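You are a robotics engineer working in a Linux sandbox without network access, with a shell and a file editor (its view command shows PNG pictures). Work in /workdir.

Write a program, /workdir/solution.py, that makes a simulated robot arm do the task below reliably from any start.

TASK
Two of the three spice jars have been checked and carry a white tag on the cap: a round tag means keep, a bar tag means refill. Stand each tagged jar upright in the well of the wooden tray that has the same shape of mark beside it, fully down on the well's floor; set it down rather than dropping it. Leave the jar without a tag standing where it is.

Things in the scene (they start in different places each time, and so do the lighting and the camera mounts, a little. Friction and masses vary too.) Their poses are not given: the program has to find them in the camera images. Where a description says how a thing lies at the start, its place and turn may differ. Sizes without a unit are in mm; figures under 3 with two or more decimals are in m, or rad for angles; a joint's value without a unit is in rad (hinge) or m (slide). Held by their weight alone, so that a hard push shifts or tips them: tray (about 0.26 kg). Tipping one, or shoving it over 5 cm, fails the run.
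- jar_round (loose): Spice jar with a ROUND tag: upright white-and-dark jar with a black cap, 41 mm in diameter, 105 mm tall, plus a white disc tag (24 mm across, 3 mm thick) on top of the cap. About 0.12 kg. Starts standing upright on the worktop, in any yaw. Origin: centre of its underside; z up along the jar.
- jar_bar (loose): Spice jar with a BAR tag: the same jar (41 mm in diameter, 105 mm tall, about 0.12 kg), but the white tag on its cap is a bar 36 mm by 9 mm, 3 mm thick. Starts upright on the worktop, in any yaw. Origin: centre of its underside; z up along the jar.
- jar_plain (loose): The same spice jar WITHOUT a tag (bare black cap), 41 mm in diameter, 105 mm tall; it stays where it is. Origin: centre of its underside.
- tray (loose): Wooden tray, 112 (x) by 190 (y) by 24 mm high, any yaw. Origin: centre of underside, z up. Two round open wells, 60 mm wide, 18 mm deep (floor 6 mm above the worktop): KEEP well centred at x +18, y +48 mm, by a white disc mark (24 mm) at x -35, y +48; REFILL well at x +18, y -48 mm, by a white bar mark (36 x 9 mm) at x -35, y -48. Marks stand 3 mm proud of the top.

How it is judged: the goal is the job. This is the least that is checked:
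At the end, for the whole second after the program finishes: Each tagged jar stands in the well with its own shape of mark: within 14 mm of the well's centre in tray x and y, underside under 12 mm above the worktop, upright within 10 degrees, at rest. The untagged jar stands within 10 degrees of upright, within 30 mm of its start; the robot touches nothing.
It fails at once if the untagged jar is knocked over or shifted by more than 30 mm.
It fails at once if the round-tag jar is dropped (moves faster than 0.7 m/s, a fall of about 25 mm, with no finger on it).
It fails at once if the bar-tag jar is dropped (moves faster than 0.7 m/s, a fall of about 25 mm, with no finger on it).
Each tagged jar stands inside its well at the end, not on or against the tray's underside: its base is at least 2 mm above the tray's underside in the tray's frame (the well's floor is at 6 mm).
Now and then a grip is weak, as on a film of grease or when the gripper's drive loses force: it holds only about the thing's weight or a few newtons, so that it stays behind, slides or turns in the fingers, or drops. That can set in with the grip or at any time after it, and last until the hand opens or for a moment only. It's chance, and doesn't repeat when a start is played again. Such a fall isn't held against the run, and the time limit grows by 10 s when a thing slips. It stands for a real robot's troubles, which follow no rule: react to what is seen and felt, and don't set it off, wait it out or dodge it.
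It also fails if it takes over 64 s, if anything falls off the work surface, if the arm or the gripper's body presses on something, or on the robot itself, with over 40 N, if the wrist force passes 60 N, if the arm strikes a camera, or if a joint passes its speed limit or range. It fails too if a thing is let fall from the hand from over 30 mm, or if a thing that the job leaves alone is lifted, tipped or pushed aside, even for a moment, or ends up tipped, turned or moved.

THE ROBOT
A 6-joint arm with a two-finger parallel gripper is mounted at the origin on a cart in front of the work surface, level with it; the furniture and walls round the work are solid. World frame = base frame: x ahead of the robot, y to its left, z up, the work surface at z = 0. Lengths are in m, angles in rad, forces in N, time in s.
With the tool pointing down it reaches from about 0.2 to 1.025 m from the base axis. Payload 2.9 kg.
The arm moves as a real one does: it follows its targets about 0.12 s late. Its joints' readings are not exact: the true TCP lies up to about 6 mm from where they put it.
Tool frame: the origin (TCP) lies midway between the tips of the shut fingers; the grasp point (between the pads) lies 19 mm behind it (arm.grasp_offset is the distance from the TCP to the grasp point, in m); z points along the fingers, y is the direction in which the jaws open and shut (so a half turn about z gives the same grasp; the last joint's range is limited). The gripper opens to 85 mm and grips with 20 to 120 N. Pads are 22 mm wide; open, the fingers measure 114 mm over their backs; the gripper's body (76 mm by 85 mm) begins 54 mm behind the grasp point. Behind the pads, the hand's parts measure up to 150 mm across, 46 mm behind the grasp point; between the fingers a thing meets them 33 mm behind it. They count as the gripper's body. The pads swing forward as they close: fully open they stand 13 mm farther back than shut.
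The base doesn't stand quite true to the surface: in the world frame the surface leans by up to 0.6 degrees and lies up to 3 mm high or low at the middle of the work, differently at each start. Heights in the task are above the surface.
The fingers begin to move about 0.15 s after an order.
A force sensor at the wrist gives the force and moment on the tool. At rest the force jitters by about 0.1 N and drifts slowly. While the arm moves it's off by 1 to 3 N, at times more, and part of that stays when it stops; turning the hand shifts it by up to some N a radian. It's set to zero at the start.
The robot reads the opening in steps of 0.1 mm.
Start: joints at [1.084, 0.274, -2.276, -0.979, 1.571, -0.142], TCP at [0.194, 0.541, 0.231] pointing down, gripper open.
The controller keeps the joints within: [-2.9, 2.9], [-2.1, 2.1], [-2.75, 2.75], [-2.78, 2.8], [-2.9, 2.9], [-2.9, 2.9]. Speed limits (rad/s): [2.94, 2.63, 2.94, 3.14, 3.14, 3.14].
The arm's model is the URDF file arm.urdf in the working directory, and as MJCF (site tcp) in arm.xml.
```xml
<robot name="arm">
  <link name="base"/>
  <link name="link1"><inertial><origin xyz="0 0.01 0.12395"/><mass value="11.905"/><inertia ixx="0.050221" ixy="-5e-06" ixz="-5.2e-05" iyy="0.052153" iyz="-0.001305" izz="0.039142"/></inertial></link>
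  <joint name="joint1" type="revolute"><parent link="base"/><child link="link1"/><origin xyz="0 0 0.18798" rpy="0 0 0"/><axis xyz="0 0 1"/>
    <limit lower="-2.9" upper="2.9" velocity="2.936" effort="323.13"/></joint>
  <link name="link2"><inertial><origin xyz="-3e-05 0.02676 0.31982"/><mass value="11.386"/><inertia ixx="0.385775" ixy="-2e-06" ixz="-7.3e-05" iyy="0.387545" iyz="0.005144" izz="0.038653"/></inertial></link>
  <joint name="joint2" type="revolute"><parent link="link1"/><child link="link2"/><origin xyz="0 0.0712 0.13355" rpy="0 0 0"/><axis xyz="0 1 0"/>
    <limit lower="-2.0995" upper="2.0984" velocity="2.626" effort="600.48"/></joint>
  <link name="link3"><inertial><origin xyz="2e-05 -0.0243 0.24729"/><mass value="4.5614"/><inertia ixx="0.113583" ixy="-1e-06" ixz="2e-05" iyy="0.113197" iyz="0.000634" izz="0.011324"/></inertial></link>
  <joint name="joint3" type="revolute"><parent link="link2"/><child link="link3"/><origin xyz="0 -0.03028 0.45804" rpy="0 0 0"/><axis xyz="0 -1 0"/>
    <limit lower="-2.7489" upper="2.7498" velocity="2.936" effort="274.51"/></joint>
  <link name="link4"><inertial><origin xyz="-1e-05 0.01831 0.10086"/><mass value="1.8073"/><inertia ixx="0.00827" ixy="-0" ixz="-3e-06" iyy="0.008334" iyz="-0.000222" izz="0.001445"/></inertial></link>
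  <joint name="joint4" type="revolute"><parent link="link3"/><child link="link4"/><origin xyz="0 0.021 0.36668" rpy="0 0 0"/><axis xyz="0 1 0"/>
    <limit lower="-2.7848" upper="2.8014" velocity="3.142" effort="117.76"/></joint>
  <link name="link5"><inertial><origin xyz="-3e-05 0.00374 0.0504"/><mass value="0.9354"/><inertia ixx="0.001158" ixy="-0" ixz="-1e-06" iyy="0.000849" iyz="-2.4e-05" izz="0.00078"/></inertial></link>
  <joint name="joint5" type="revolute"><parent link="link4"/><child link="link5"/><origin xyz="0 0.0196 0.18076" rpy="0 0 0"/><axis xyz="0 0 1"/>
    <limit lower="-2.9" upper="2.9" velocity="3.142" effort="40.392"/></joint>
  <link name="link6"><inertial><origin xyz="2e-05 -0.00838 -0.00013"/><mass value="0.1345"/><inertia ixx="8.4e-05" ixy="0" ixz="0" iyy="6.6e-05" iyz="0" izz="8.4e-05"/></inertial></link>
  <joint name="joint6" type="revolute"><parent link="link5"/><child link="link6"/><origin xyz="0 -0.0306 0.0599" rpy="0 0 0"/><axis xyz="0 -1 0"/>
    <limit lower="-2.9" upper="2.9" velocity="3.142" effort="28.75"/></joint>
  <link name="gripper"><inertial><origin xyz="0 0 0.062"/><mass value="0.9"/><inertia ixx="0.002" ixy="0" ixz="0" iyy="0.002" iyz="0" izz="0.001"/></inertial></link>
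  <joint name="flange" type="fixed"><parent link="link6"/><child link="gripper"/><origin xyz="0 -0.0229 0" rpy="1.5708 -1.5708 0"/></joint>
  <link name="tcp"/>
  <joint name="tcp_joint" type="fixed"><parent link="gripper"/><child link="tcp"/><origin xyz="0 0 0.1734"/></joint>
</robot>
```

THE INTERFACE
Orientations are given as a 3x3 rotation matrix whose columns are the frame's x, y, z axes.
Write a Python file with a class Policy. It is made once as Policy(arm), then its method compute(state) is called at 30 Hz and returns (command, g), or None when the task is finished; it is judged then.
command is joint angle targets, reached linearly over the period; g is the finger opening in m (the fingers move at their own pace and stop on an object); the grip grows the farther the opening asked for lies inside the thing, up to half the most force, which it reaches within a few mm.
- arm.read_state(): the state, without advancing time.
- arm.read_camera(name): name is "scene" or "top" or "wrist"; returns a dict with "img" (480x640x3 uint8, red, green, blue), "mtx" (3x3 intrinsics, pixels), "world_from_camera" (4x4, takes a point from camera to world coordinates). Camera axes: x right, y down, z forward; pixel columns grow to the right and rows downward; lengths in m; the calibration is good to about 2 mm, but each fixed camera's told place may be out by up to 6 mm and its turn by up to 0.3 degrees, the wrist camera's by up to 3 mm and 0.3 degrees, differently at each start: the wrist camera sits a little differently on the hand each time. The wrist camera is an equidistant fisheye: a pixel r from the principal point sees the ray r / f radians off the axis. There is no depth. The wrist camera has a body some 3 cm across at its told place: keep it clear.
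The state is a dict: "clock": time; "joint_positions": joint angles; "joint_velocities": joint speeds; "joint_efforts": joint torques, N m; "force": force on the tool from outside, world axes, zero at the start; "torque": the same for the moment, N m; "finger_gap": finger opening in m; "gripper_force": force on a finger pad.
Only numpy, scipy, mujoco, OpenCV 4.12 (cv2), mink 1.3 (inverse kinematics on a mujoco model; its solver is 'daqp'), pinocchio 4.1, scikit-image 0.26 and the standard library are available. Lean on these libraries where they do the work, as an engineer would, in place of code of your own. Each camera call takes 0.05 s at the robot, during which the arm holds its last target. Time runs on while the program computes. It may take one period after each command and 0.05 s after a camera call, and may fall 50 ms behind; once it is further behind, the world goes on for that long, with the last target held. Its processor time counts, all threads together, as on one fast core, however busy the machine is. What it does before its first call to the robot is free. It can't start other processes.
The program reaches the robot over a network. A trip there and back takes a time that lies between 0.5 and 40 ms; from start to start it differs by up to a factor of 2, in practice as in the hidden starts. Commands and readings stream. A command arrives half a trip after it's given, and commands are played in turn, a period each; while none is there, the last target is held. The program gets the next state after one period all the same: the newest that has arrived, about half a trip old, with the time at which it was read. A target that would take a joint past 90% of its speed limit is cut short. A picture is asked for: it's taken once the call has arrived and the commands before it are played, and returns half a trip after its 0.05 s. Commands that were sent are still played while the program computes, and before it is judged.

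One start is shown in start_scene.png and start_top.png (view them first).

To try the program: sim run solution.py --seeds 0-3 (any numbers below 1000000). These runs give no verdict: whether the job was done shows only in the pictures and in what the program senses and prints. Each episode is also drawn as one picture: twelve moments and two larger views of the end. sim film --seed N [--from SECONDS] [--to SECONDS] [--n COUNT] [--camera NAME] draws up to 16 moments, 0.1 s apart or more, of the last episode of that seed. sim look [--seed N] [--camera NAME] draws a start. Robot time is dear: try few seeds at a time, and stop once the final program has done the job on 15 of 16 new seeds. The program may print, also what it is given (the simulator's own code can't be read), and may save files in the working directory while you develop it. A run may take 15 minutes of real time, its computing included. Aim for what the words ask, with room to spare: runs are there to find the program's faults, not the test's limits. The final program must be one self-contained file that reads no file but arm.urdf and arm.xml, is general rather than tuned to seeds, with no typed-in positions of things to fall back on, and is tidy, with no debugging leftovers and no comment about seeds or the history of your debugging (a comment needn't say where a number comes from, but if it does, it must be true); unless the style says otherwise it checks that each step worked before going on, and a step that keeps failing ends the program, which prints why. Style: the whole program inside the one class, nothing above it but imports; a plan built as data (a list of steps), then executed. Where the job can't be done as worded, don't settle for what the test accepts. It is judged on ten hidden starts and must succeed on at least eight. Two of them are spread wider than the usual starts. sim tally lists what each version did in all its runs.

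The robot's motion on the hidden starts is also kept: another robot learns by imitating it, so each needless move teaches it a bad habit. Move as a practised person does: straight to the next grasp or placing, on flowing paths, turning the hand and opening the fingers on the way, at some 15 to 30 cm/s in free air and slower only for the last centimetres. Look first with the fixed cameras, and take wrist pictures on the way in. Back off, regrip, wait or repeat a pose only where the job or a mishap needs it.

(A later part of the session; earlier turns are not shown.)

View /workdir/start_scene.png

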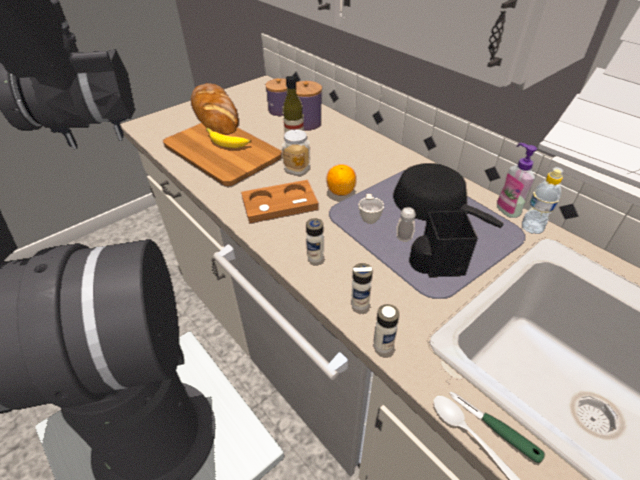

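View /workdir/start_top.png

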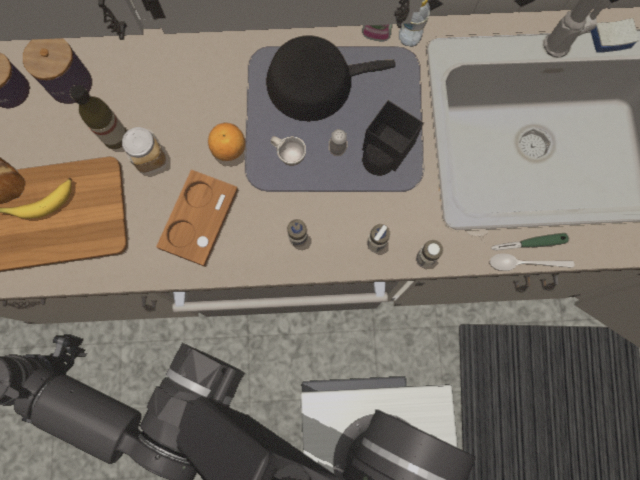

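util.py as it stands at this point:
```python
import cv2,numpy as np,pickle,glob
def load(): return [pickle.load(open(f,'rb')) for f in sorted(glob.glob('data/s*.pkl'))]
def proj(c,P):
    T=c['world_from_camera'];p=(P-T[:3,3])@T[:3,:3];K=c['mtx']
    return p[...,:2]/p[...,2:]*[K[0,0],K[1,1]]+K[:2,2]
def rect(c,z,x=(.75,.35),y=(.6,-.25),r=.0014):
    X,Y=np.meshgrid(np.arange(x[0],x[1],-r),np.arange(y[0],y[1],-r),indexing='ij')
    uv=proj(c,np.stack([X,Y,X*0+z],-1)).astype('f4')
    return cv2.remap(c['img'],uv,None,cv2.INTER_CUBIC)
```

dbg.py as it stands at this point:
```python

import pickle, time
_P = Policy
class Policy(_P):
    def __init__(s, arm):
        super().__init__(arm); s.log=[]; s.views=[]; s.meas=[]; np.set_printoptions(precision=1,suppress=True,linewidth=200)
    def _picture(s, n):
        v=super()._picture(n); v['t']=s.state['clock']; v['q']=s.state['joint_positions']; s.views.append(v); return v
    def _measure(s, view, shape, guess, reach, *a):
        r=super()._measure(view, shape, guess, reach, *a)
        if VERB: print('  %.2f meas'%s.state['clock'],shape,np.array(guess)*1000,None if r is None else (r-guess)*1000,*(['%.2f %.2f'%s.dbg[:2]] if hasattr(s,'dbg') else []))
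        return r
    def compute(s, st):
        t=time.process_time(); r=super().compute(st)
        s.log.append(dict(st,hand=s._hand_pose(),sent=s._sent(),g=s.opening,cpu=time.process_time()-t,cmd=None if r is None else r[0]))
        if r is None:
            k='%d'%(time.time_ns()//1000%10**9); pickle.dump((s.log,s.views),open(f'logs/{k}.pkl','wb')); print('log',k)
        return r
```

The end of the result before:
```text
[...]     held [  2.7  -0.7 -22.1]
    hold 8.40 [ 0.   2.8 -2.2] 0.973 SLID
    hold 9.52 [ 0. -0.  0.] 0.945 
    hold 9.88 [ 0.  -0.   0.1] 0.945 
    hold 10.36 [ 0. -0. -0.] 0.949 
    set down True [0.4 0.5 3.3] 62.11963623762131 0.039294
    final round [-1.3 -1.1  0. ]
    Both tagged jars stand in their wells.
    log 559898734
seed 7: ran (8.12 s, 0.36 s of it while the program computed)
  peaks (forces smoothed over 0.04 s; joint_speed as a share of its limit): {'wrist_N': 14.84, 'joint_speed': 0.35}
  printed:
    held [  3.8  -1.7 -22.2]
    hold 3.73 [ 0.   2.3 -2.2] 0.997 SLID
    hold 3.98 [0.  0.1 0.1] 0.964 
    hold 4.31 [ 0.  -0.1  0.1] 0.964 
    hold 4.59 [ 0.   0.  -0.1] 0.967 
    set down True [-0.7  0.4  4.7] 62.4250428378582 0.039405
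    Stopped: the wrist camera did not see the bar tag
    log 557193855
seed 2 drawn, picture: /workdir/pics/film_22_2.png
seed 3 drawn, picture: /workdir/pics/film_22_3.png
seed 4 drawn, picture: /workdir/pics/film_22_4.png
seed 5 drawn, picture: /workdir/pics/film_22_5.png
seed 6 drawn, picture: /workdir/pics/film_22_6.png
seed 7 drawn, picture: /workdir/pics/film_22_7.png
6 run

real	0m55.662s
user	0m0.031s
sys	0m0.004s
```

```bash
cd /workdir; python lv.py 557193855; cp pics/a.png pics/c.png; python lv.py 535235799;  cp pics/a.png pics/d.png; python lv.py 556039613 8.5 10.4
```

View /workdir/pics/a.png

View /workdir/pics/b.png

View /workdir/pics/c.png

```text
8.525 [500.3 -97.4 103.9] [ 498.  -100.2   85.9] v0.143 [ 0.5 -0.9  0. ] 68.0 0.0 [ 0.2 -0.1 -1.3]
8.558 [499.7 -97.4  99.3] [ 497.9 -100.3   84.3] v0.134 [-0.  -0.4 -1. ] 68.0 0.0 [ 1.  -0.2 -1.2]
8.592 [499.1 -97.3  95.1] [ 497.9 -100.4   83.3] v0.121 [ 0.3 -0.5 -1.8] 68.0 0.0 [ 1.4  0.1 -0.6]
8.625 [498.5 -97.2  91.4] [ 497.9 -100.4   82.7] v0.103 [-0.3 -0.6 -1.2] 68.0 0.0 [ 0.2  0.5 -0.9]
8.658 [497.9 -97.2  88.4] [ 497.9 -100.4   82.4] v0.082 [ 0.1 -0.1 -1. ] 68.0 0.0 [ 0.9  0.5 -0.4]
8.692 [497.5 -97.3  86.1] [ 497.9 -100.4   82.3] v0.059 [-0.1 -0.5 -0.9] 68.0 0.0 [ 0.8 -0.1 -0.4]
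8.725 [497.3 -97.5  84.5] [ 497.9 -100.4   82.2] v0.039 [ 0.2 -0.4 -1.5] 68.0 0.0 [ 1.6  1.8 -0.1]
8.758 [497.3 -97.8  83.5] [ 497.9 -100.4   82.2] v0.024 [-0.2 -0.2 -0.8] 68.0 0.0 [ 1.6  1.2 -0.5]
8.850 [498.1 -99.   83.3] [ 497.9 -100.4   82.2] v0.019 [-0.5 -0.4  0.1] 68.0 0.0 [-0.   0.1 -1.2]
8.883 [498.4 -99.4  83.6] [ 497.9 -100.4   82.2] v0.014 [-0.3 -0.3 -0. ] 67.5 0.0 [ 0.1 -0.2 -0.5]
8.917 [498.6 -99.7  83.8] [ 497.9 -100.4   82.2] v0.009 [-0.3 -0.3 -0.2] 63.4 0.0 [-0.3 -0.   0.3]
8.950 [498.6 -99.9  83.9] [ 497.9 -100.4   82.2] v0.007 [-0.3 -0.3 -0.3] 58.6 0.0 [-0.3  0.  -0.2]
8.983 [ 498.7 -100.1   83.9] [ 497.9 -100.4   82.2] v0.006 [-0.3 -0.3 -0.1] 53.7 0.0 [ 0.7  0.8 -1. ]
9.017 [ 498.7 -100.2   84. ] [ 497.9 -100.4   82.2] v0.004 [-0.4 -0.3 -0.1] 48.7 0.0 [ 0.6  0.8 -0.5]
9.050 [ 498.7 -100.4   84. ] [ 497.9 -100.4   82.2] v0.002 [-0.4 -1.2  0.3] 43.6 0.0 [-6.1  1.2 -0. ]
9.083 [ 498.9 -100.5   84.3] [ 497.9 -100.4   82.3] v0.015 [-1.3  1.7 17.7] 39.5 49.4 [64.5 24.8  2.5]
9.117 [ 499.  -100.6   84.4] [ 497.9 -100.4   82.5] v0.001 [-0.1 -0.4  1.1] 39.4 60.2 [3.7 1.  0.5]
9.150 [ 498.9 -100.6   84.4] [ 497.9 -100.4   83.1] v0.001 [-0.1 -0.   1.3] 39.4 60.2 [16.3  0.6 -0.3]
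9.183 [ 499.  -100.6   84.3] [ 497.9 -100.4   84.4] v0.002 [-0.1  0.1  8.9] 39.4 61.1 [26.1 -6.2 -0.2]
9.217 [ 499.  -100.7   84.3] [ 497.9 -100.4   86.5] v0.001 [-0.1 -0.1 16.3] 39.4 62.0 [28.9 -9.9 -0.1]
9.250 [ 499.  -100.7   84.3] [ 497.9 -100.4   89.6] v0.001 [-0.   0.3 15.9] 39.4 61.9 [ 39.5 -12.    0.8]
9.283 [ 498.9 -100.7   84.2] [ 497.9 -100.4   94. ] v0.003 [ 0.3 -0.2  1.5] 39.4 60.9 [ 9.4 -7.1 -0.2]
9.317 [ 498.6 -100.7   84. ] [ 497.9 -100.2   99.4] v0.019 [ 0.7 -0.7  6.4] 39.4 61.7 [  7.  -22.6  -1.3]
9.350 [ 497.9 -100.4   83.8] [497.9 -99.6 105.7] v0.032 [ 0.9 -0.3  0.6] 40.2 19.7 [ -2.  -11.1  -0.6]
9.383 [ 497.  -100.1   84.2] [497.9 -98.4 112.6] v0.042 [-0.6 -0.3 -1.7] 40.5 8.5 [ 0.4  0.3 -0.8]
9.417 [496.5 -99.9  86.1] [497.9 -96.5 119.7] v0.086 [-0.9 -0.  -2. ] 40.5 6.4 [ 0.8  0.2 -0.7]
9.450 [496.4 -99.9  89.8] [497.9 -93.5 126.4] v0.136 [ 0.  -0.3 -1.7] 40.5 5.6 [-1.5  0.5  0. ]
9.483 [ 496.8 -100.    95.2] [497.8 -84.1 138. ] v0.180 [-0.6 -0.2 -2.5] 40.5 4.5 [-0.9  0.6 -0.3]
9.517 [ 497.3 -100.   101.8] [497.7 -70.3 145.9] v0.215 [-1.  -2.6 -2.2] 40.5 2.9 [-9.   0.2 -0.7]
9.600 [499.6 -95.4 122.1] [497.7 -62.1 148.6] v0.284 [ 0.3 -2.4 -1.1] 38.5 0.0 [ 0.5  1.2 -0.9]
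9.633 [501.1 -92.3 130.7] [497.7 -62.1 148.6] v0.273 [-0.1 -3.8  0.2] 38.1 0.0 [-12.1  -1.2  -0.3]
9.667 [502.2 -87.4 138. ] [497.7 -62.1 148.6] v0.267 [ 0.6 -1.5  1.5] 38.0 0.0 [-10.   -1.6  -0.8]
9.700 [502.9 -81.  143.9] [497.7 -62.1 148.6] v0.247 [ 1.3 -1.5  1.6] 38.0 0.0 [ 4.7 -0.7 -0.5]
9.733 [503.3 -75.2 148.5] [497.7 -62.1 148.6] v0.191 [ 0.5 -0.2  1. ] 38.0 0.0 [11.  -0.4 -0.7]
9.767 [503.5 -70.8 151.3] [497.7 -62.1 148.6] v0.123 [-0.1  0.4  1. ] 38.0 0.0 [10.9 -1.3 -0.4]
9.800 [503.1 -67.8 152.4] [497.7 -62.1 148.6] v0.073 [-0.1  0.1  1.1] 38.0 0.0 [ 8.7 -0.7 -0.9]
9.833 [502.2 -66.  152. ] [497.7 -62.1 148.6] v0.061 [0.1 0.2 0.4] 38.0 0.0 [ 6.1 -0.1 -0.5]
9.867 [501.3 -65.  151.1] [497.7 -62.1 148.6] v0.041 [-0.3  0.3 -0.2] 38.0 0.0 [ 4.8 -0.4 -0.9]
9.900 [500.6 -64.6 150.6] [497.7 -62.1 148.6] v0.027 [-0.3 -0.4 -0.3] 38.0 0.0 [ 3.9 -0.1 -0.3]
9.933 [500.  -64.3 150.1] [497.7 -62.1 148.6] v0.019 [-0.5 -0.9 -0.5] 38.0 0.0 [ 1.6  1.  -0.8]
9.967 [499.6 -64.3 149.8] [497.7 -62.1 148.6] v0.014 [-0.5 -0.7  0.2] 38.0 0.0 [ 1.1  1.3 -0.6]
10.000 [499.2 -64.2 149.6] [497.7 -62.1 148.6] v0.010 [-0.6 -0.4  0.2] 38.0 0.0 [ 1.2  0.8 -0.2]
10.033 [499.  -64.1 149.5] [497.7 -62.1 148.6] v0.010 [-0.5 -0.2  0.2] 38.0 0.0 [ 0.4  0.6 -0.1]
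10.067 [498.7 -64.  149.3] [497.7 -62.1 148.6] v0.007 [-0.4 -0.6  0.3] 38.0 0.0 [ 0.8  0.9 -0.6]
10.100 [498.6 -63.9 149.1] [497.7 -62.1 148.6] v0.007 [-0.2 -0.7 -0.3] 38.0 0.0 [-0.1  0.4  0.1]
10.133 [498.5 -63.7 149.1] [497.7 -62.1 148.6] v0.008 [-0.2 -0.8 -0.1] 38.0 0.0 [ 0.4  0.4 -0.4]
10.167 [498.3 -63.5 149. ] [497.7 -62.1 148.6] v0.008 [-0.2 -0.6 -0.1] 38.0 0.0 [0.8 0.9 0.2]
10.200 [498.2 -63.3 148.9] [497.7 -62.1 148.6] v0.008 [-0.5 -0.7 -0.1] 38.0 0.0 [0.3 0.4 0.4]
10.233 [498.1 -63.1 148.8] [497.7 -62.1 148.6] v0.007 [-0.5 -0.7 -0.1] 38.0 0.0 [ 1.1  0.4 -0.3]
10.267 [498.1 -62.9 148.8] [497.7 -62.1 148.6] v0.006 [-0.2 -0.7 -0.1] 38.0 0.0 [ 1.5 -0.   0.4]
10.300 [498.  -62.7 148.7] [497.7 -62.1 148.6] v0.005 [-0.1 -0.6 -0.3] 38.0 0.0 [ 0.8  0.3 -0.8]
10.333 [498.  -62.6 148.7] [497.7 -62.1 148.6] v0.004 [-0.2 -0.5 -0.2] 38.0 0.0 [ 0.8  0.6 -0.4]
10.367 [497.9 -62.5 148.6] [497.7 -62.1 148.6] v0.003 [-0.3 -0.6 -0.1] 38.0 0.0 [ 1.3  0.9 -0.6]
```

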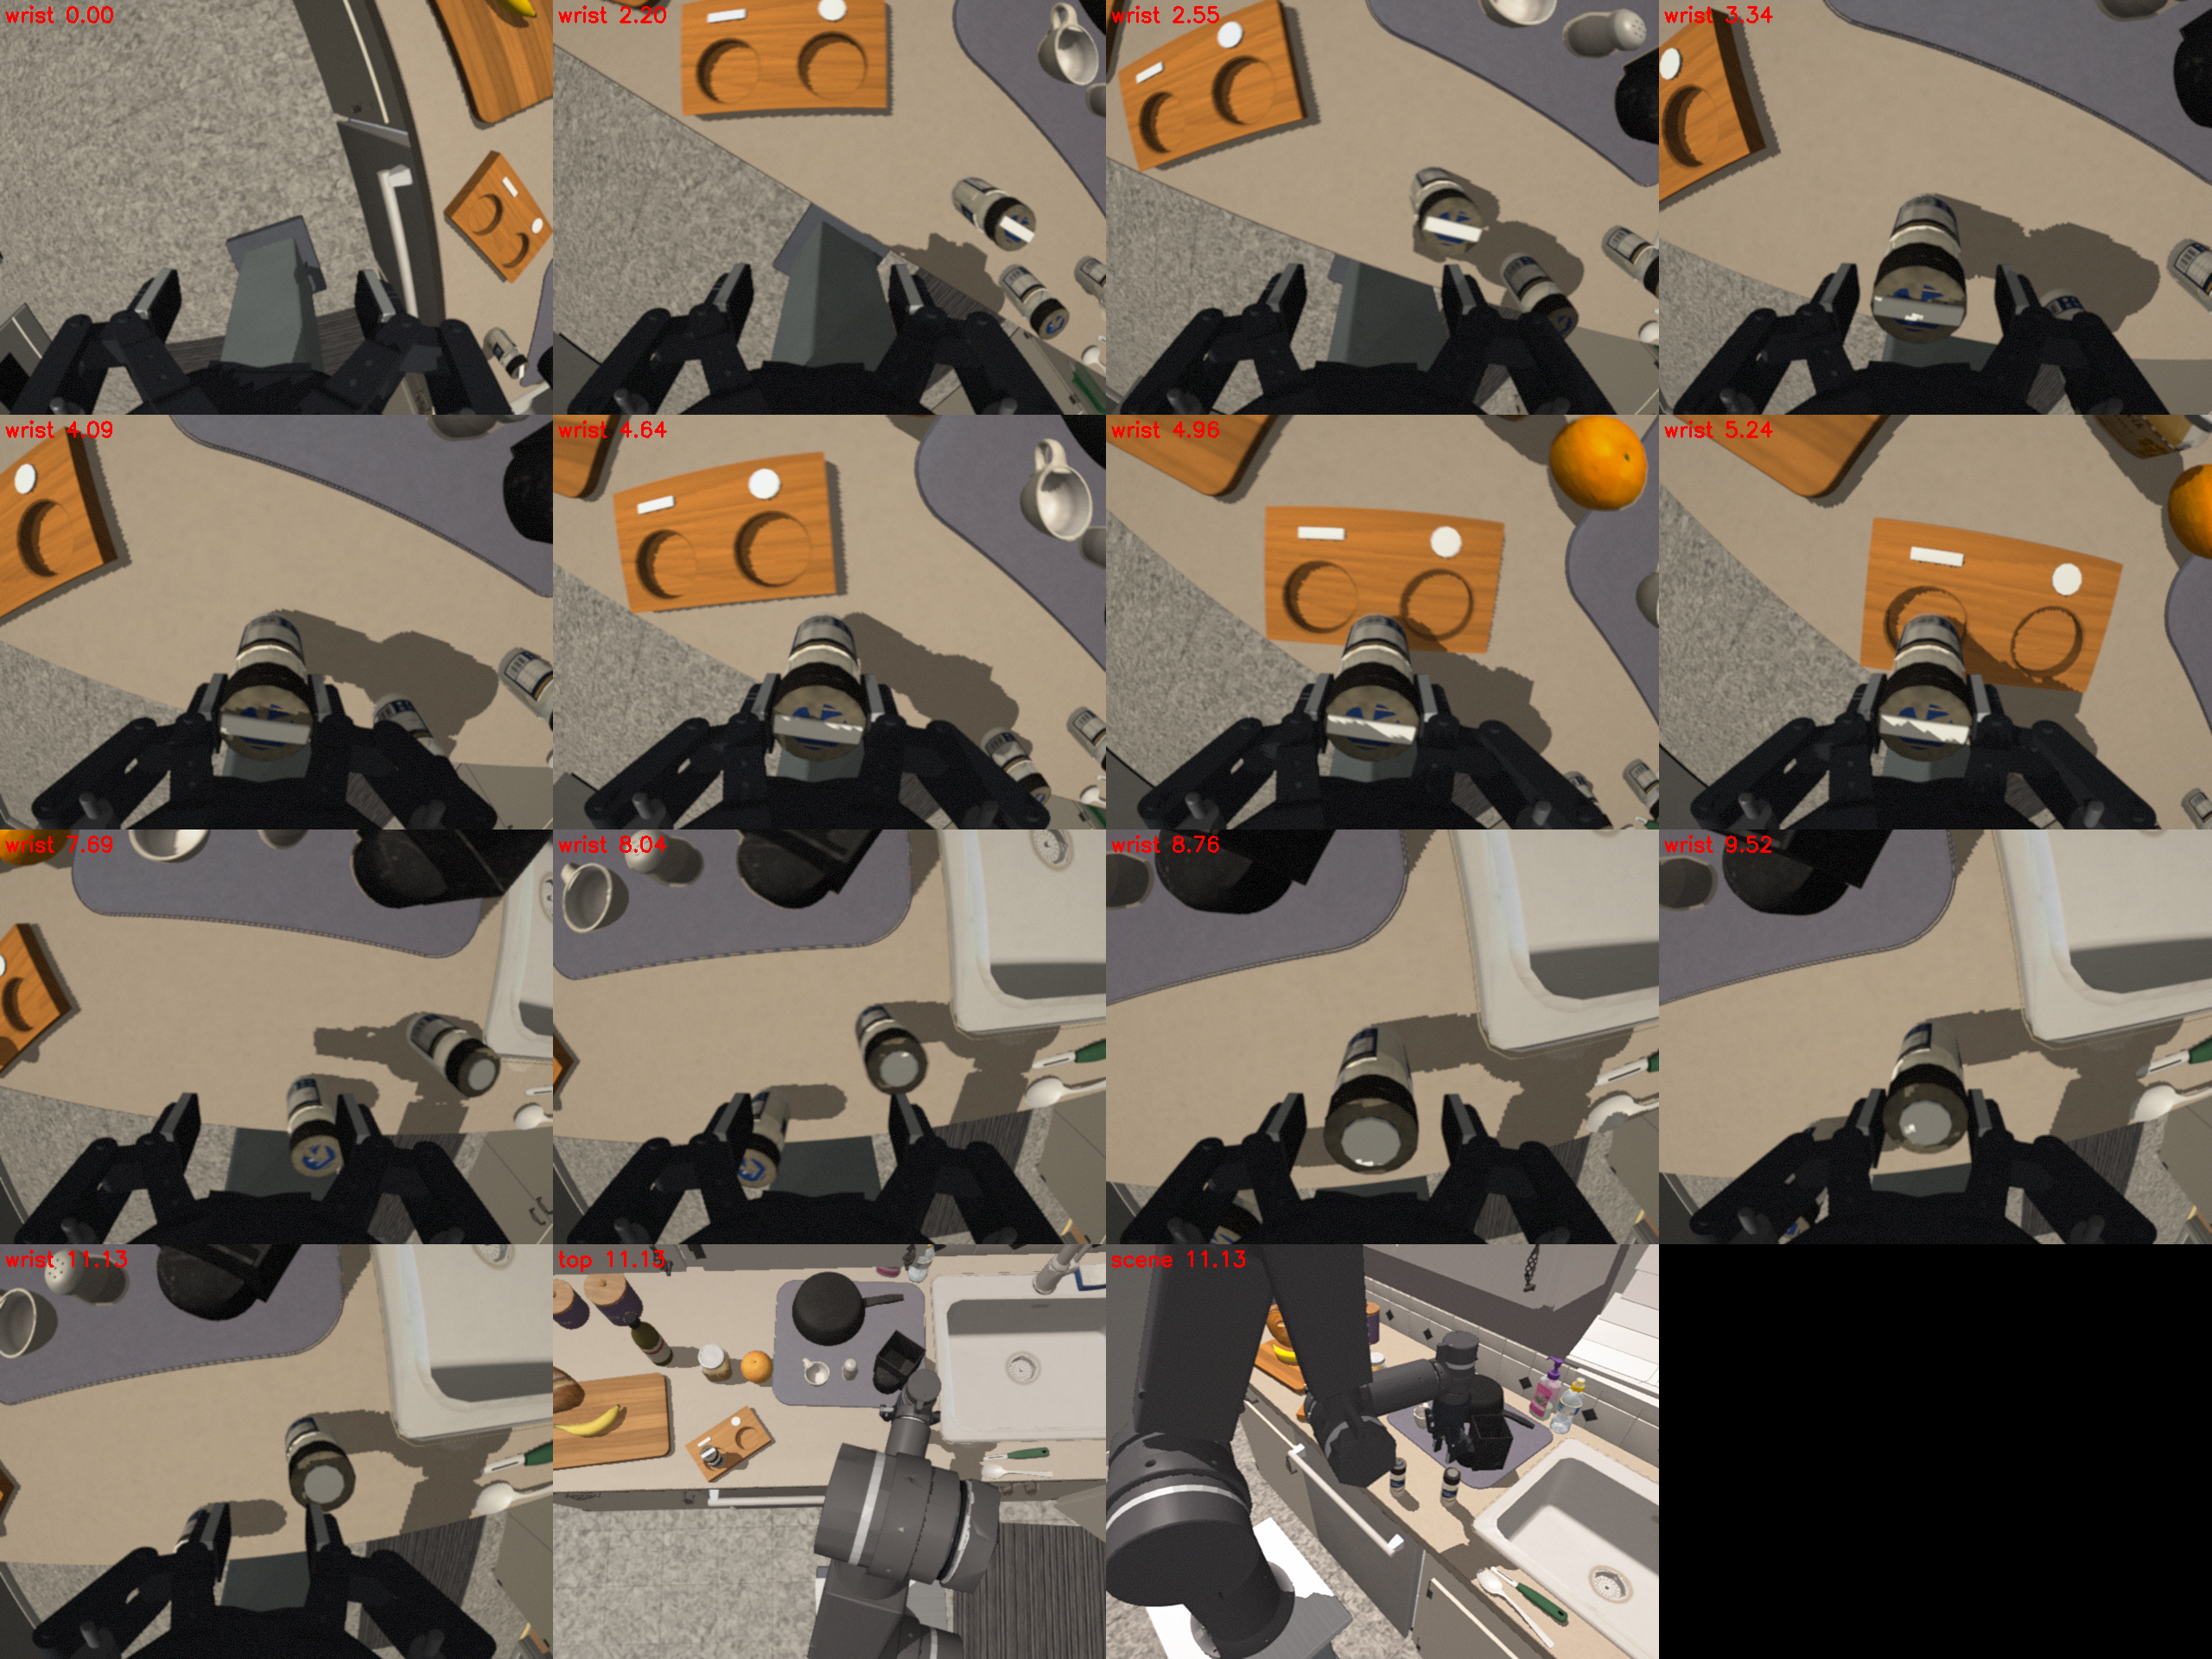

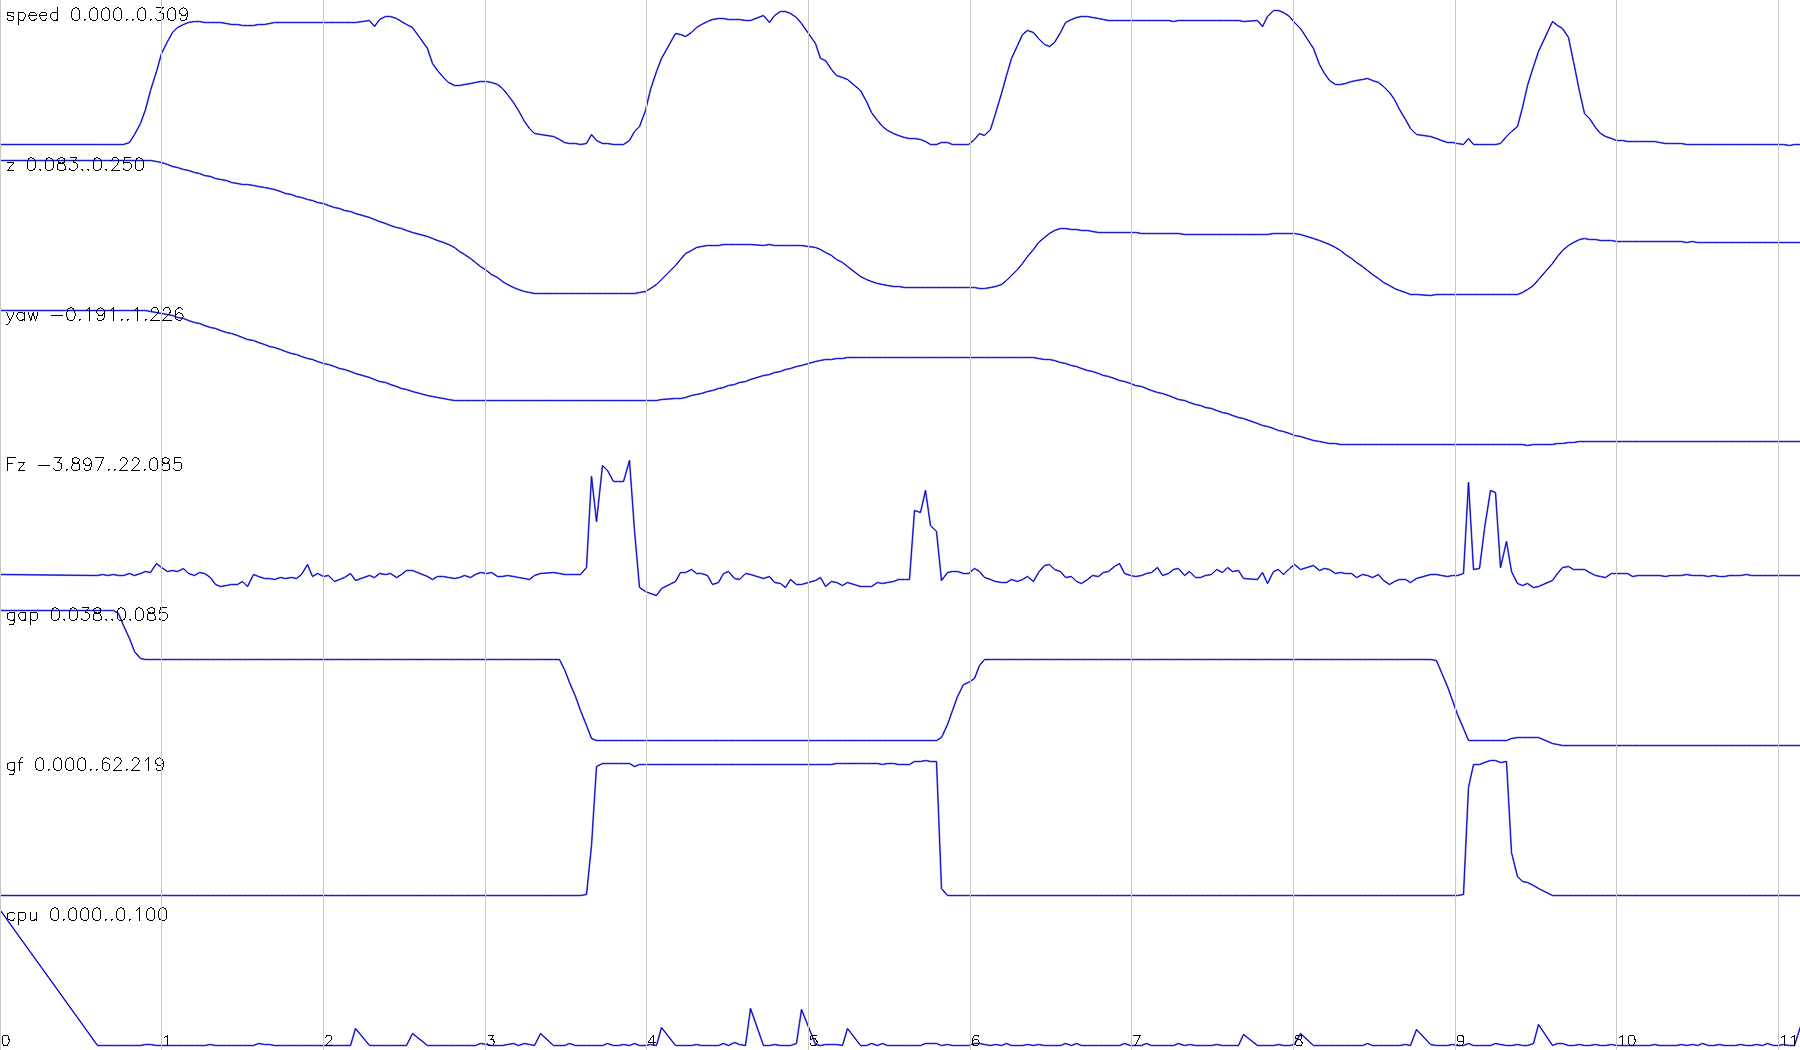

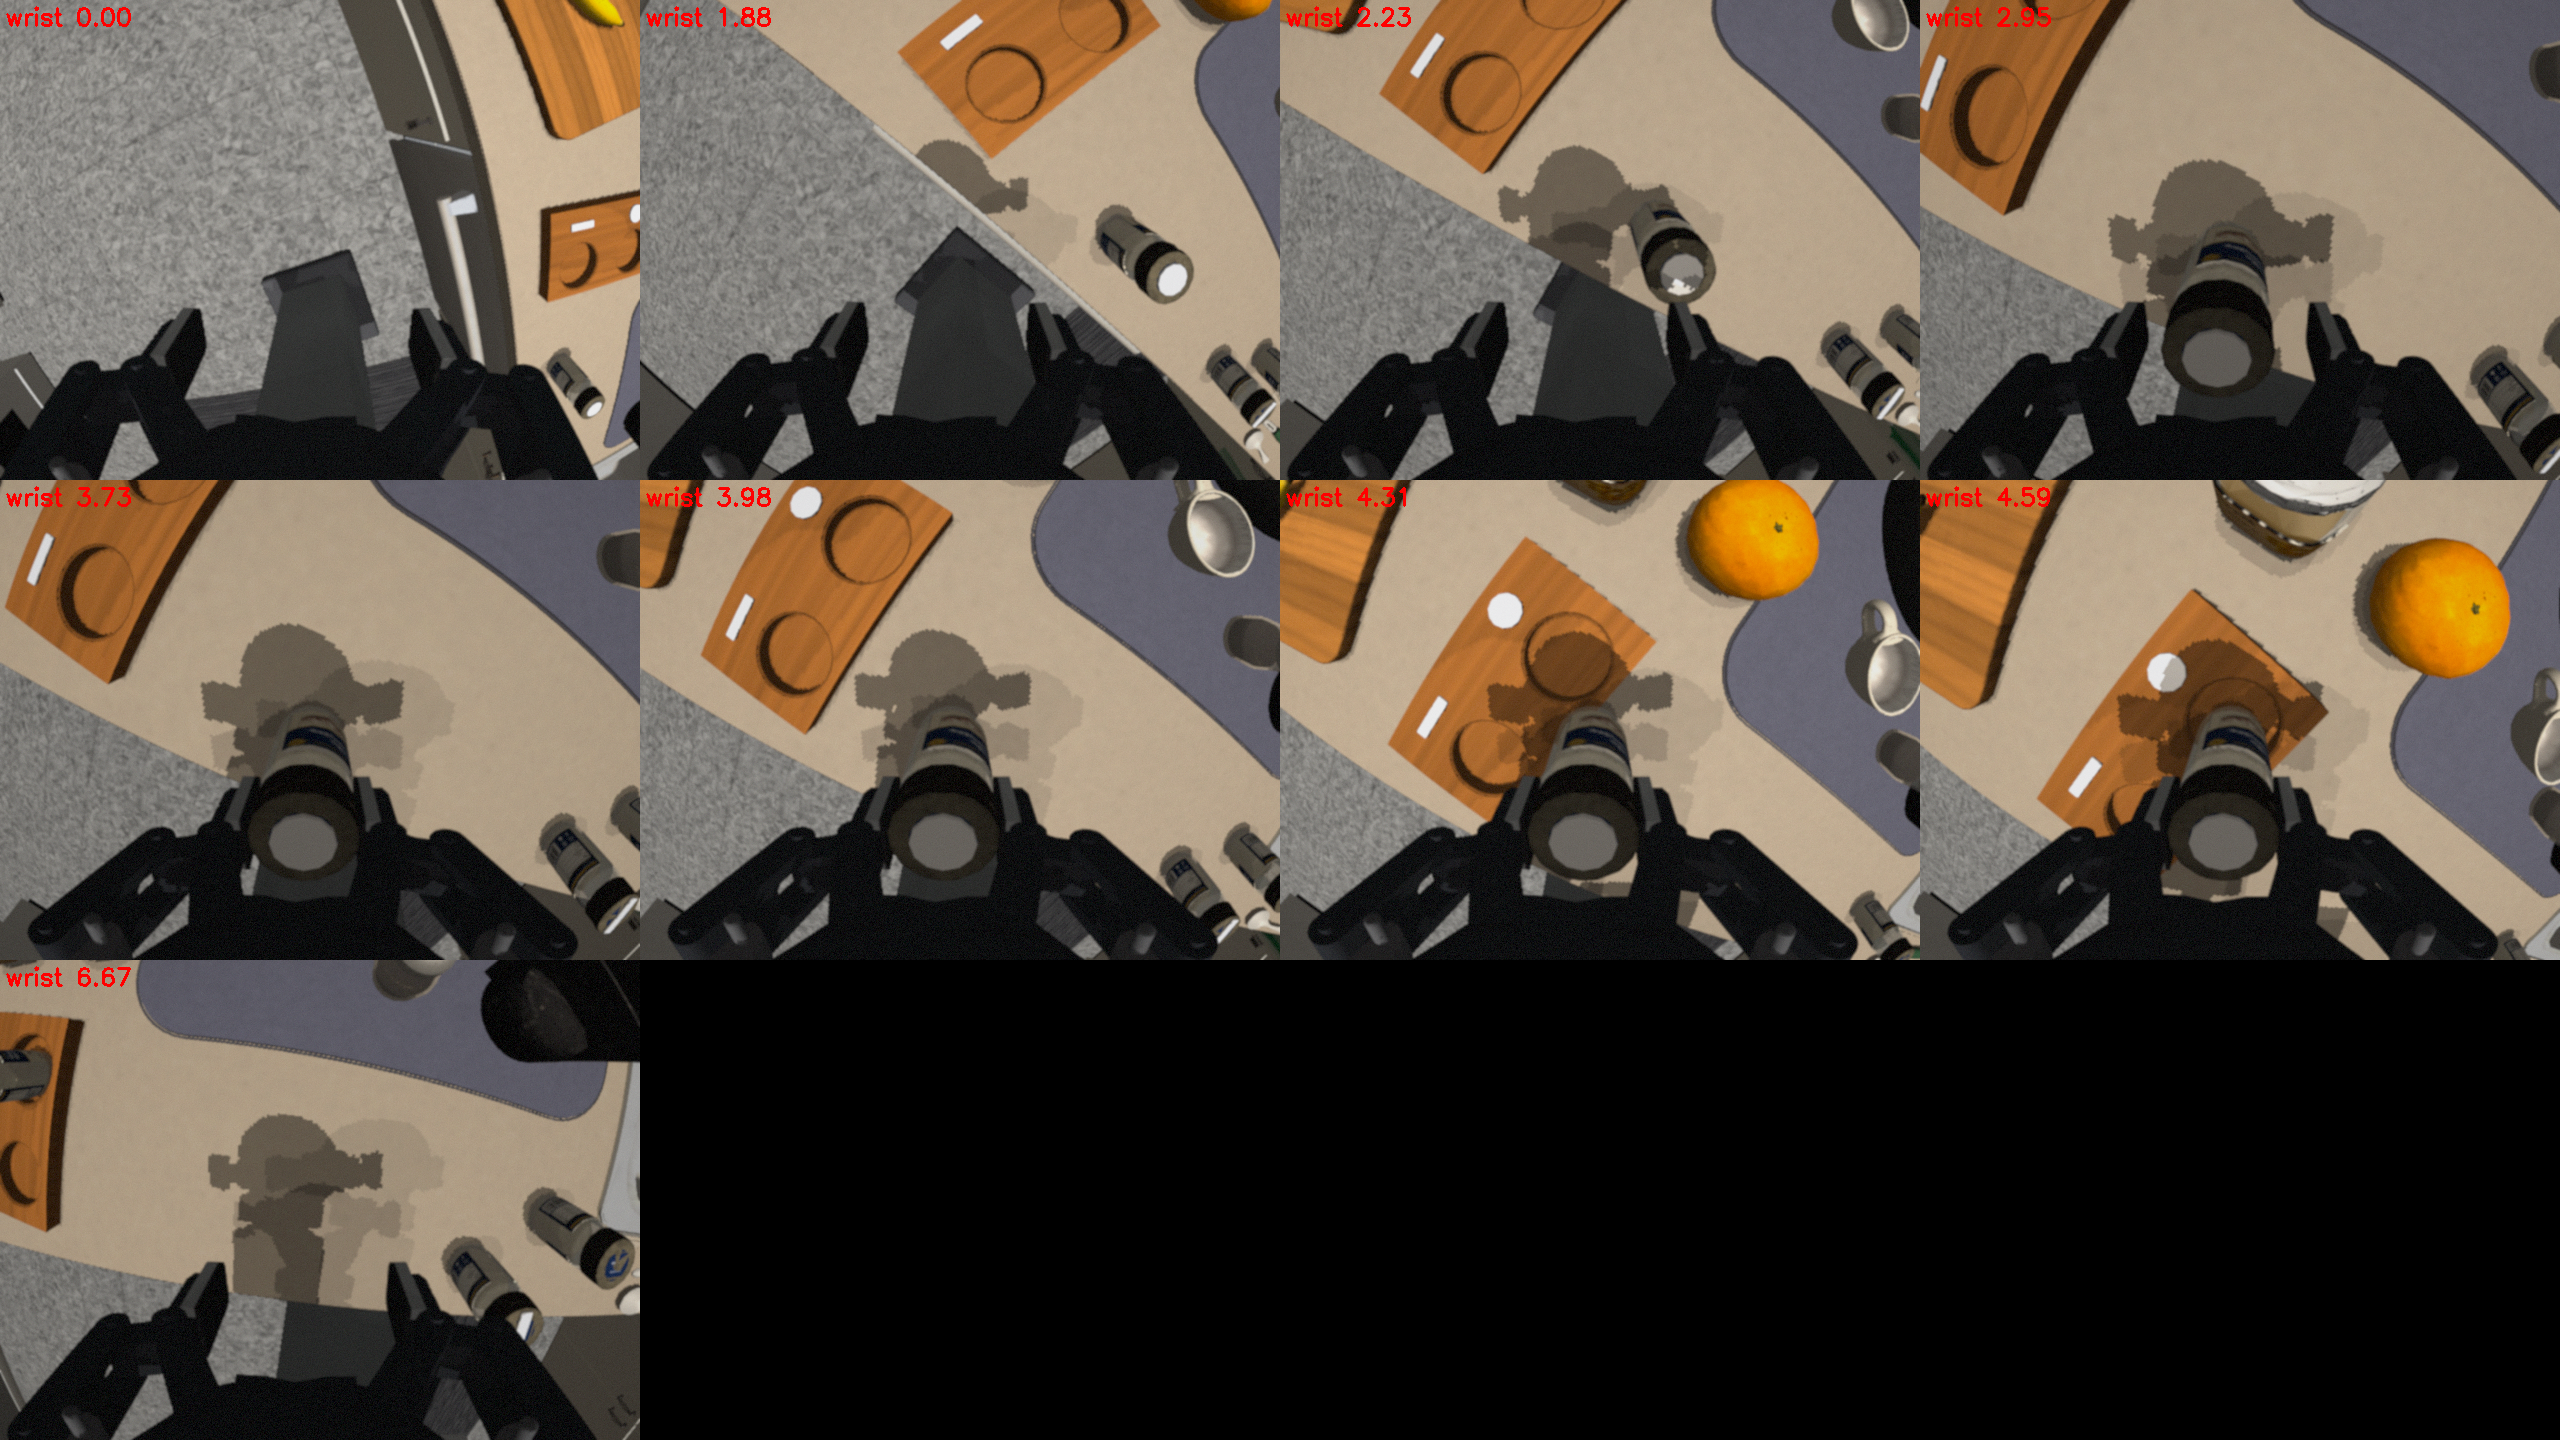

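```bash
cd /workdir; cat > t3.py <<'E'
from util import *
exec(open('solution.py').read())
class A: grasp_offset=.0187
np.set_printoptions(precision=1,suppress=True,linewidth=200)
for k in '556039613 541952959 545081233 535235799 559898734 557193855'.split():
    log,V=pickle.load(open(f'logs/{k}.pkl','rb'))
    a=A();it=iter(V);a.read_camera=lambda n:next(it);p=Policy(a);p.measured.update(log[0]['joint_positions']);p._survey()
    t=np.array([l['clock'] for l in log]);G=np.array([l['g'] for l in log]);H=np.array([l['hand'] for l in log])
    print(k)
    for kind,D in (('jar',p.jars),('mark',p.marks)):
      for s in p.SHAPES:
        S=[];sc=[];vel=[]
        for v in V[2:]:
            if v['name']!='wrist':continue
            e=v['world_from_camera'][:3,3]
            if np.linalg.norm((e-D[s])[:2])>.25:continue
            i=np.searchsorted(t,v['t'])
            if kind=='jar' and log[i]['finger_gap']<.05:continue
            r=p._measure(v,s,D[s],.028)
            if r is not None:
                S.append((e,r));sc.append(p.dbg[1]);j=min(i+1,len(t)-1);vel.append((H[j]-H[i-1])[:3]/(t[j]-t[i-1]))
        if len(S)<3:continue
        out=[]
        for lag in (0,.008,.016):
            S2=[(e-lag*w,r-lag*w) for (e,r),w in zip(S,vel)]
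            M=[np.eye(3)-np.outer(r-e,r-e)/((r-e)@(r-e)) for e,r in S2]
            X=np.linalg.solve(sum(M),sum(m@e for m,(e,r) in zip(M,S2)))
            out.append('z %.1f rms %.2f'%(X[2]*1000,1000*np.sqrt(np.mean([np.sum((m@(X-e))**2) for m,(e,r) in zip(M,S2)]))))
            if lag==0:X0=X
        print(' ',kind,s,len(S),out,'2-view z %.1f'%(1000*p._triangulate(S[:2],D[s][2])[2]),'scale',np.array([c*(e[2]-X0[2])/(e[2]-r[2]) for c,(e,r) in zip(sc,S)])*100)
E
python t3.py; python lv.py 559898734 4.3 5.4
```

```text
556039613
  jar round 3 ['z 105.2 rms 0.65', 'z 103.3 rms 0.51', 'z 101.4 rms 0.81'] 2-view z 105.3 scale [99.3 98.5 97.9]
  jar bar 3 ['z 104.9 rms 0.44', 'z 103.1 rms 0.98', 'z 101.3 rms 1.53'] 2-view z 106.6 scale [102.3 101.6 109.9]
  mark round 7 ['z 25.6 rms 1.11', 'z 26.0 rms 0.86', 'z 26.4 rms 2.50'] 2-view z 26.8 scale [103.5 100.4  98.3  99.6  99.8 100.2  98.5]
  mark bar 5 ['z 24.5 rms 1.03', 'z 26.0 rms 0.99', 'z 27.5 rms 2.70'] 2-view z 26.9 scale [103.4 103.8 102.2 101.8  99.9]
541952959
  jar round 3 ['z 104.5 rms 0.36', 'z 102.7 rms 0.68', 'z 100.9 rms 1.15'] 2-view z 105.9 scale [ 98.6  98.  100.6]
  jar bar 3 ['z 103.8 rms 0.57', 'z 101.6 rms 0.07', 'z 99.5 rms 0.56'] 2-view z 102.5 scale [ 99.1 108.1 100.2]
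  mark round 9 ['z 24.3 rms 0.56', 'z 23.3 rms 1.52', 'z 22.4 rms 3.09'] 2-view z 25.8 scale [ 98.8  99.1  99.7  99.1  99.  100.2  99.4  97.2  96.2]
  mark bar 9 ['z 24.2 rms 0.73', 'z 24.2 rms 1.59', 'z 24.2 rms 3.12'] 2-view z 25.4 scale [100.4  99.8  99.7 100.  100.7 101.2 100.7 100.4  90.7]
545081233
  jar round 3 ['z 107.0 rms 0.12', 'z 105.2 rms 0.61', 'z 103.4 rms 1.15'] 2-view z 107.3 scale [98.2 97.2 98.1]
  jar bar 3 ['z 107.2 rms 0.19', 'z 105.4 rms 0.68', 'z 103.7 rms 1.20'] 2-view z 107.8 scale [100.8  98.4  99.7]
  mark round 8 ['z 24.0 rms 0.78', 'z 24.9 rms 1.70', 'z 25.8 rms 2.91'] 2-view z 25.3 scale [99.9 98.1 97.8 98.1 99.6 98.6 97.7 98. ]
  mark bar 6 ['z 23.9 rms 0.44', 'z 23.1 rms 1.13', 'z 22.3 rms 2.08'] 2-view z 24.1 scale [100.6 100.1  99.4 101.3 100.9 101. ]
535235799
  jar round 3 ['z 103.0 rms 0.35', 'z 101.2 rms 0.57', 'z 99.4 rms 1.13'] 2-view z 104.0 scale [100.7  98.4  98.4]
  mark round 3 ['z 22.0 rms 0.03', 'z 18.9 rms 0.50', 'z 15.9 rms 1.00'] 2-view z 23.8 scale [101.8 101.3  99.4]
  mark bar 3 ['z 22.4 rms 0.16', 'z 20.0 rms 0.56', 'z 17.6 rms 1.06'] 2-view z 23.8 scale [103.7 103.6 103.5]
559898734
  jar round 3 ['z 110.7 rms 0.17', 'z 108.8 rms 0.72', 'z 106.9 rms 1.34'] 2-view z 110.8 scale [98.5 97.3 97.5]
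  jar bar 3 ['z 111.2 rms 0.10', 'z 109.4 rms 0.71', 'z 107.7 rms 1.33'] 2-view z 111.2 scale [100.6  97.9 100.7]
  mark round 7 ['z 27.2 rms 0.43', 'z 24.2 rms 0.84', 'z 21.2 rms 1.55'] 2-view z 27.2 scale [99.1 98.9 98.6 99.9 99.5 99.  99.3]
  mark bar 8 ['z 28.8 rms 0.49', 'z 27.5 rms 1.36', 'z 26.2 rms 2.68'] 2-view z 29.7 scale [100.3 100.5 100.1 100.4 100.7 101.  100.1 103.8]
557193855
  jar round 3 ['z 109.1 rms 0.39', 'z 107.3 rms 0.69', 'z 105.5 rms 1.20'] 2-view z 109.8 scale [98.3 98.1 99.9]
  mark round 3 ['z 26.7 rms 0.37', 'z 22.7 rms 0.66', 'z 18.8 rms 1.16'] 2-view z 26.9 scale [99.9 99.7 99.4]
  mark bar 7 ['z 28.2 rms 0.50', 'z 27.4 rms 1.44', 'z 26.5 rms 2.96'] 2-view z 28.9 scale [101.  101.  101.5 101.1 101.8 102.2 102.1]
4.308 [482.7 254.2 148.9] [503.2 286.5 138.2] v0.285 [1.1 0.7 0.1] 40.1 23.3 [-2.2 -5.8  2. ]
4.342 [488.1 261.8 148.2] [506.6 291.6 135.7] v0.277 [ 1.3  0.9 -0.8] 40.1 23.3 [-3.  -1.6  1.4]
4.375 [493.1 269.3 146.9] [509.2 295.7 132.7] v0.274 [ 1.4  1.7 -1.1] 40.1 23.3 [-0.1  0.9  0.7]
4.408 [498.1 276.7 145.3] [512.2 300.8 125.6] v0.265 [-0.1  1.2 -1.7] 40.1 23.3 [ 2.1 -0.8  1.4]
4.442 [502.9 283.5 143.7] [512.8 302.5 117.7] v0.245 [-0.3  1.7 -0.7] 40.1 23.3 [ 4.5 -3.   0.7]
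4.533 [512.9 298.1 136.2] [512.5 302.5 113.9] v0.164 [ 0.3  1.1 -1. ] 40.1 23.3 [11.3 -9.6  0.9]
4.567 [514.1 300.7 132. ] [512.  302.2 110.4] v0.154 [1.8 0.5 0.3] 40.1 23.3 [  9.  -11.7   1.8]
4.600 [514.2 302.1 127.2] [511.6 301.9 107.2] v0.143 [ 0.4 -0.2 -1.2] 40.1 23.3 [ 4.3 -2.1  0. ]
4.633 [514.  302.9 122.7] [511.2 301.6 104.5] v0.135 [ 0.2  0.2 -0.9] 40.1 23.3 [ 3.8 -2.8  0.8]
4.667 [513.6 303.1 118.3] [510.8 301.1  99.9] v0.125 [-0.2 -0.8 -0.9] 40.1 23.3 [-0.9  3.9  1.6]
4.700 [513.5 303.2 114.3] [510.7 300.9  96.6] v0.116 [-0.3 -0.5 -1.1] 40.1 23.3 [-1.   3.   0.8]
4.783 [513.4 303.1 105.6] [510.7 300.9  95.4] v0.092 [ 0.6 -0.5 -1.4] 40.1 23.3 [-1.8 -0.3  1.3]
4.817 [513.2 303.  102.8] [510.8 300.8  94.3] v0.076 [ 0.8 -0.  -1.7] 40.1 23.3 [-0.3 -0.6  1.4]
4.850 [512.9 302.9 100.5] [510.8 300.8  93.4] v0.063 [ 0.6 -0.1 -1.9] 40.1 23.3 [-2.  -1.2  1.3]
4.883 [512.6 302.8  98.6] [510.8 300.8  92.6] v0.054 [ 0.8  0.1 -2. ] 40.1 23.3 [-0.8 -0.1  0.1]
4.917 [512.2 302.6  97. ] [510.8 300.8  91.9] v0.048 [ 0.7 -0.1 -1.8] 40.1 23.3 [-1.5  0.7  1. ]
4.950 [511.8 302.5  95.5] [510.8 300.8  91.3] v0.039 [ 0.1 -0.3 -1.6] 40.1 23.3 [-1.6  0.7  1.2]
4.983 [511.4 302.3  94.5] [510.8 300.8  90.8] v0.032 [ 0.2 -0.7 -2. ] 40.1 23.3 [-2.9  0.9  0.6]
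5.017 [511.2 302.2  93.6] [510.8 300.8  90.3] v0.020 [ 0.2 -0.2 -0.2] 40.1 23.4 [-2.  -1.1 -0.1]
5.050 [511.2 302.2  93.1] [511.2 302.2  93.1] v0.013 [ 0.4 -0.5  2.4] 40.1 23.8 [-1.4 -7.3  0.6]
5.083 [511.3 302.3  92.7] [511.2 302.2  93.1] v0.011 [ 0.7 -0.7  2.4] 40.1 23.4 [-1.3 -5.8  0.9]
5.117 [511.4 302.2  92.5] [511.2 302.2  93.1] v0.016 [ 0.4 -3.1 20. ] 39.6 49.2 [-32.1  -3.6   1. ]
5.150 [511.4 302.3  92.5] [511.2 302.2  93.1] v0.002 [-0.4 -1.9 12.3] 39.5 58.8 [-25.4  23.5   2.3]
5.183 [511.5 302.3  92.6] [511.2 302.2  93.1] v0.000 [-0.6 -2.  13. ] 39.5 58.7 [-23.7  25.2   1.9]
5.217 [511.3 302.3  92.4] [511.2 302.2  93.1] v0.009 [-0.7 -0.5 -1.9] 40.8 1.6 [-3.1  3.7  0.4]
5.250 [511.4 302.3  92.4] [511.2 302.2  93.2] v0.008 [ 0.2 -0.5  0.2] 45.4 0.0 [-1.  -1.5  0.8]
5.283 [511.4 302.3  92.5] [511.2 302.2  93.4] v0.002 [ 0.4 -0.3  0.6] 50.2 0.0 [-1.1 -1.5  1.1]
5.317 [511.4 302.2  92.4] [511.2 302.2  93.9] v0.001 [ 0.4 -0.4  0.2] 55.2 0.0 [-1.5 -1.   0.1]
5.350 [511.4 302.2  92.5] [511.2 302.2  95. ] v0.001 [ 0.1 -0.4  0.1] 59.3 0.0 [-2.2  0.4  0.5]
5.383 [511.4 302.3  92.5] [511.2 302.2  96.8] v0.000 [-0.  -0.4  0.1] 59.9 0.0 [-2.1  0.1  0.3]
```

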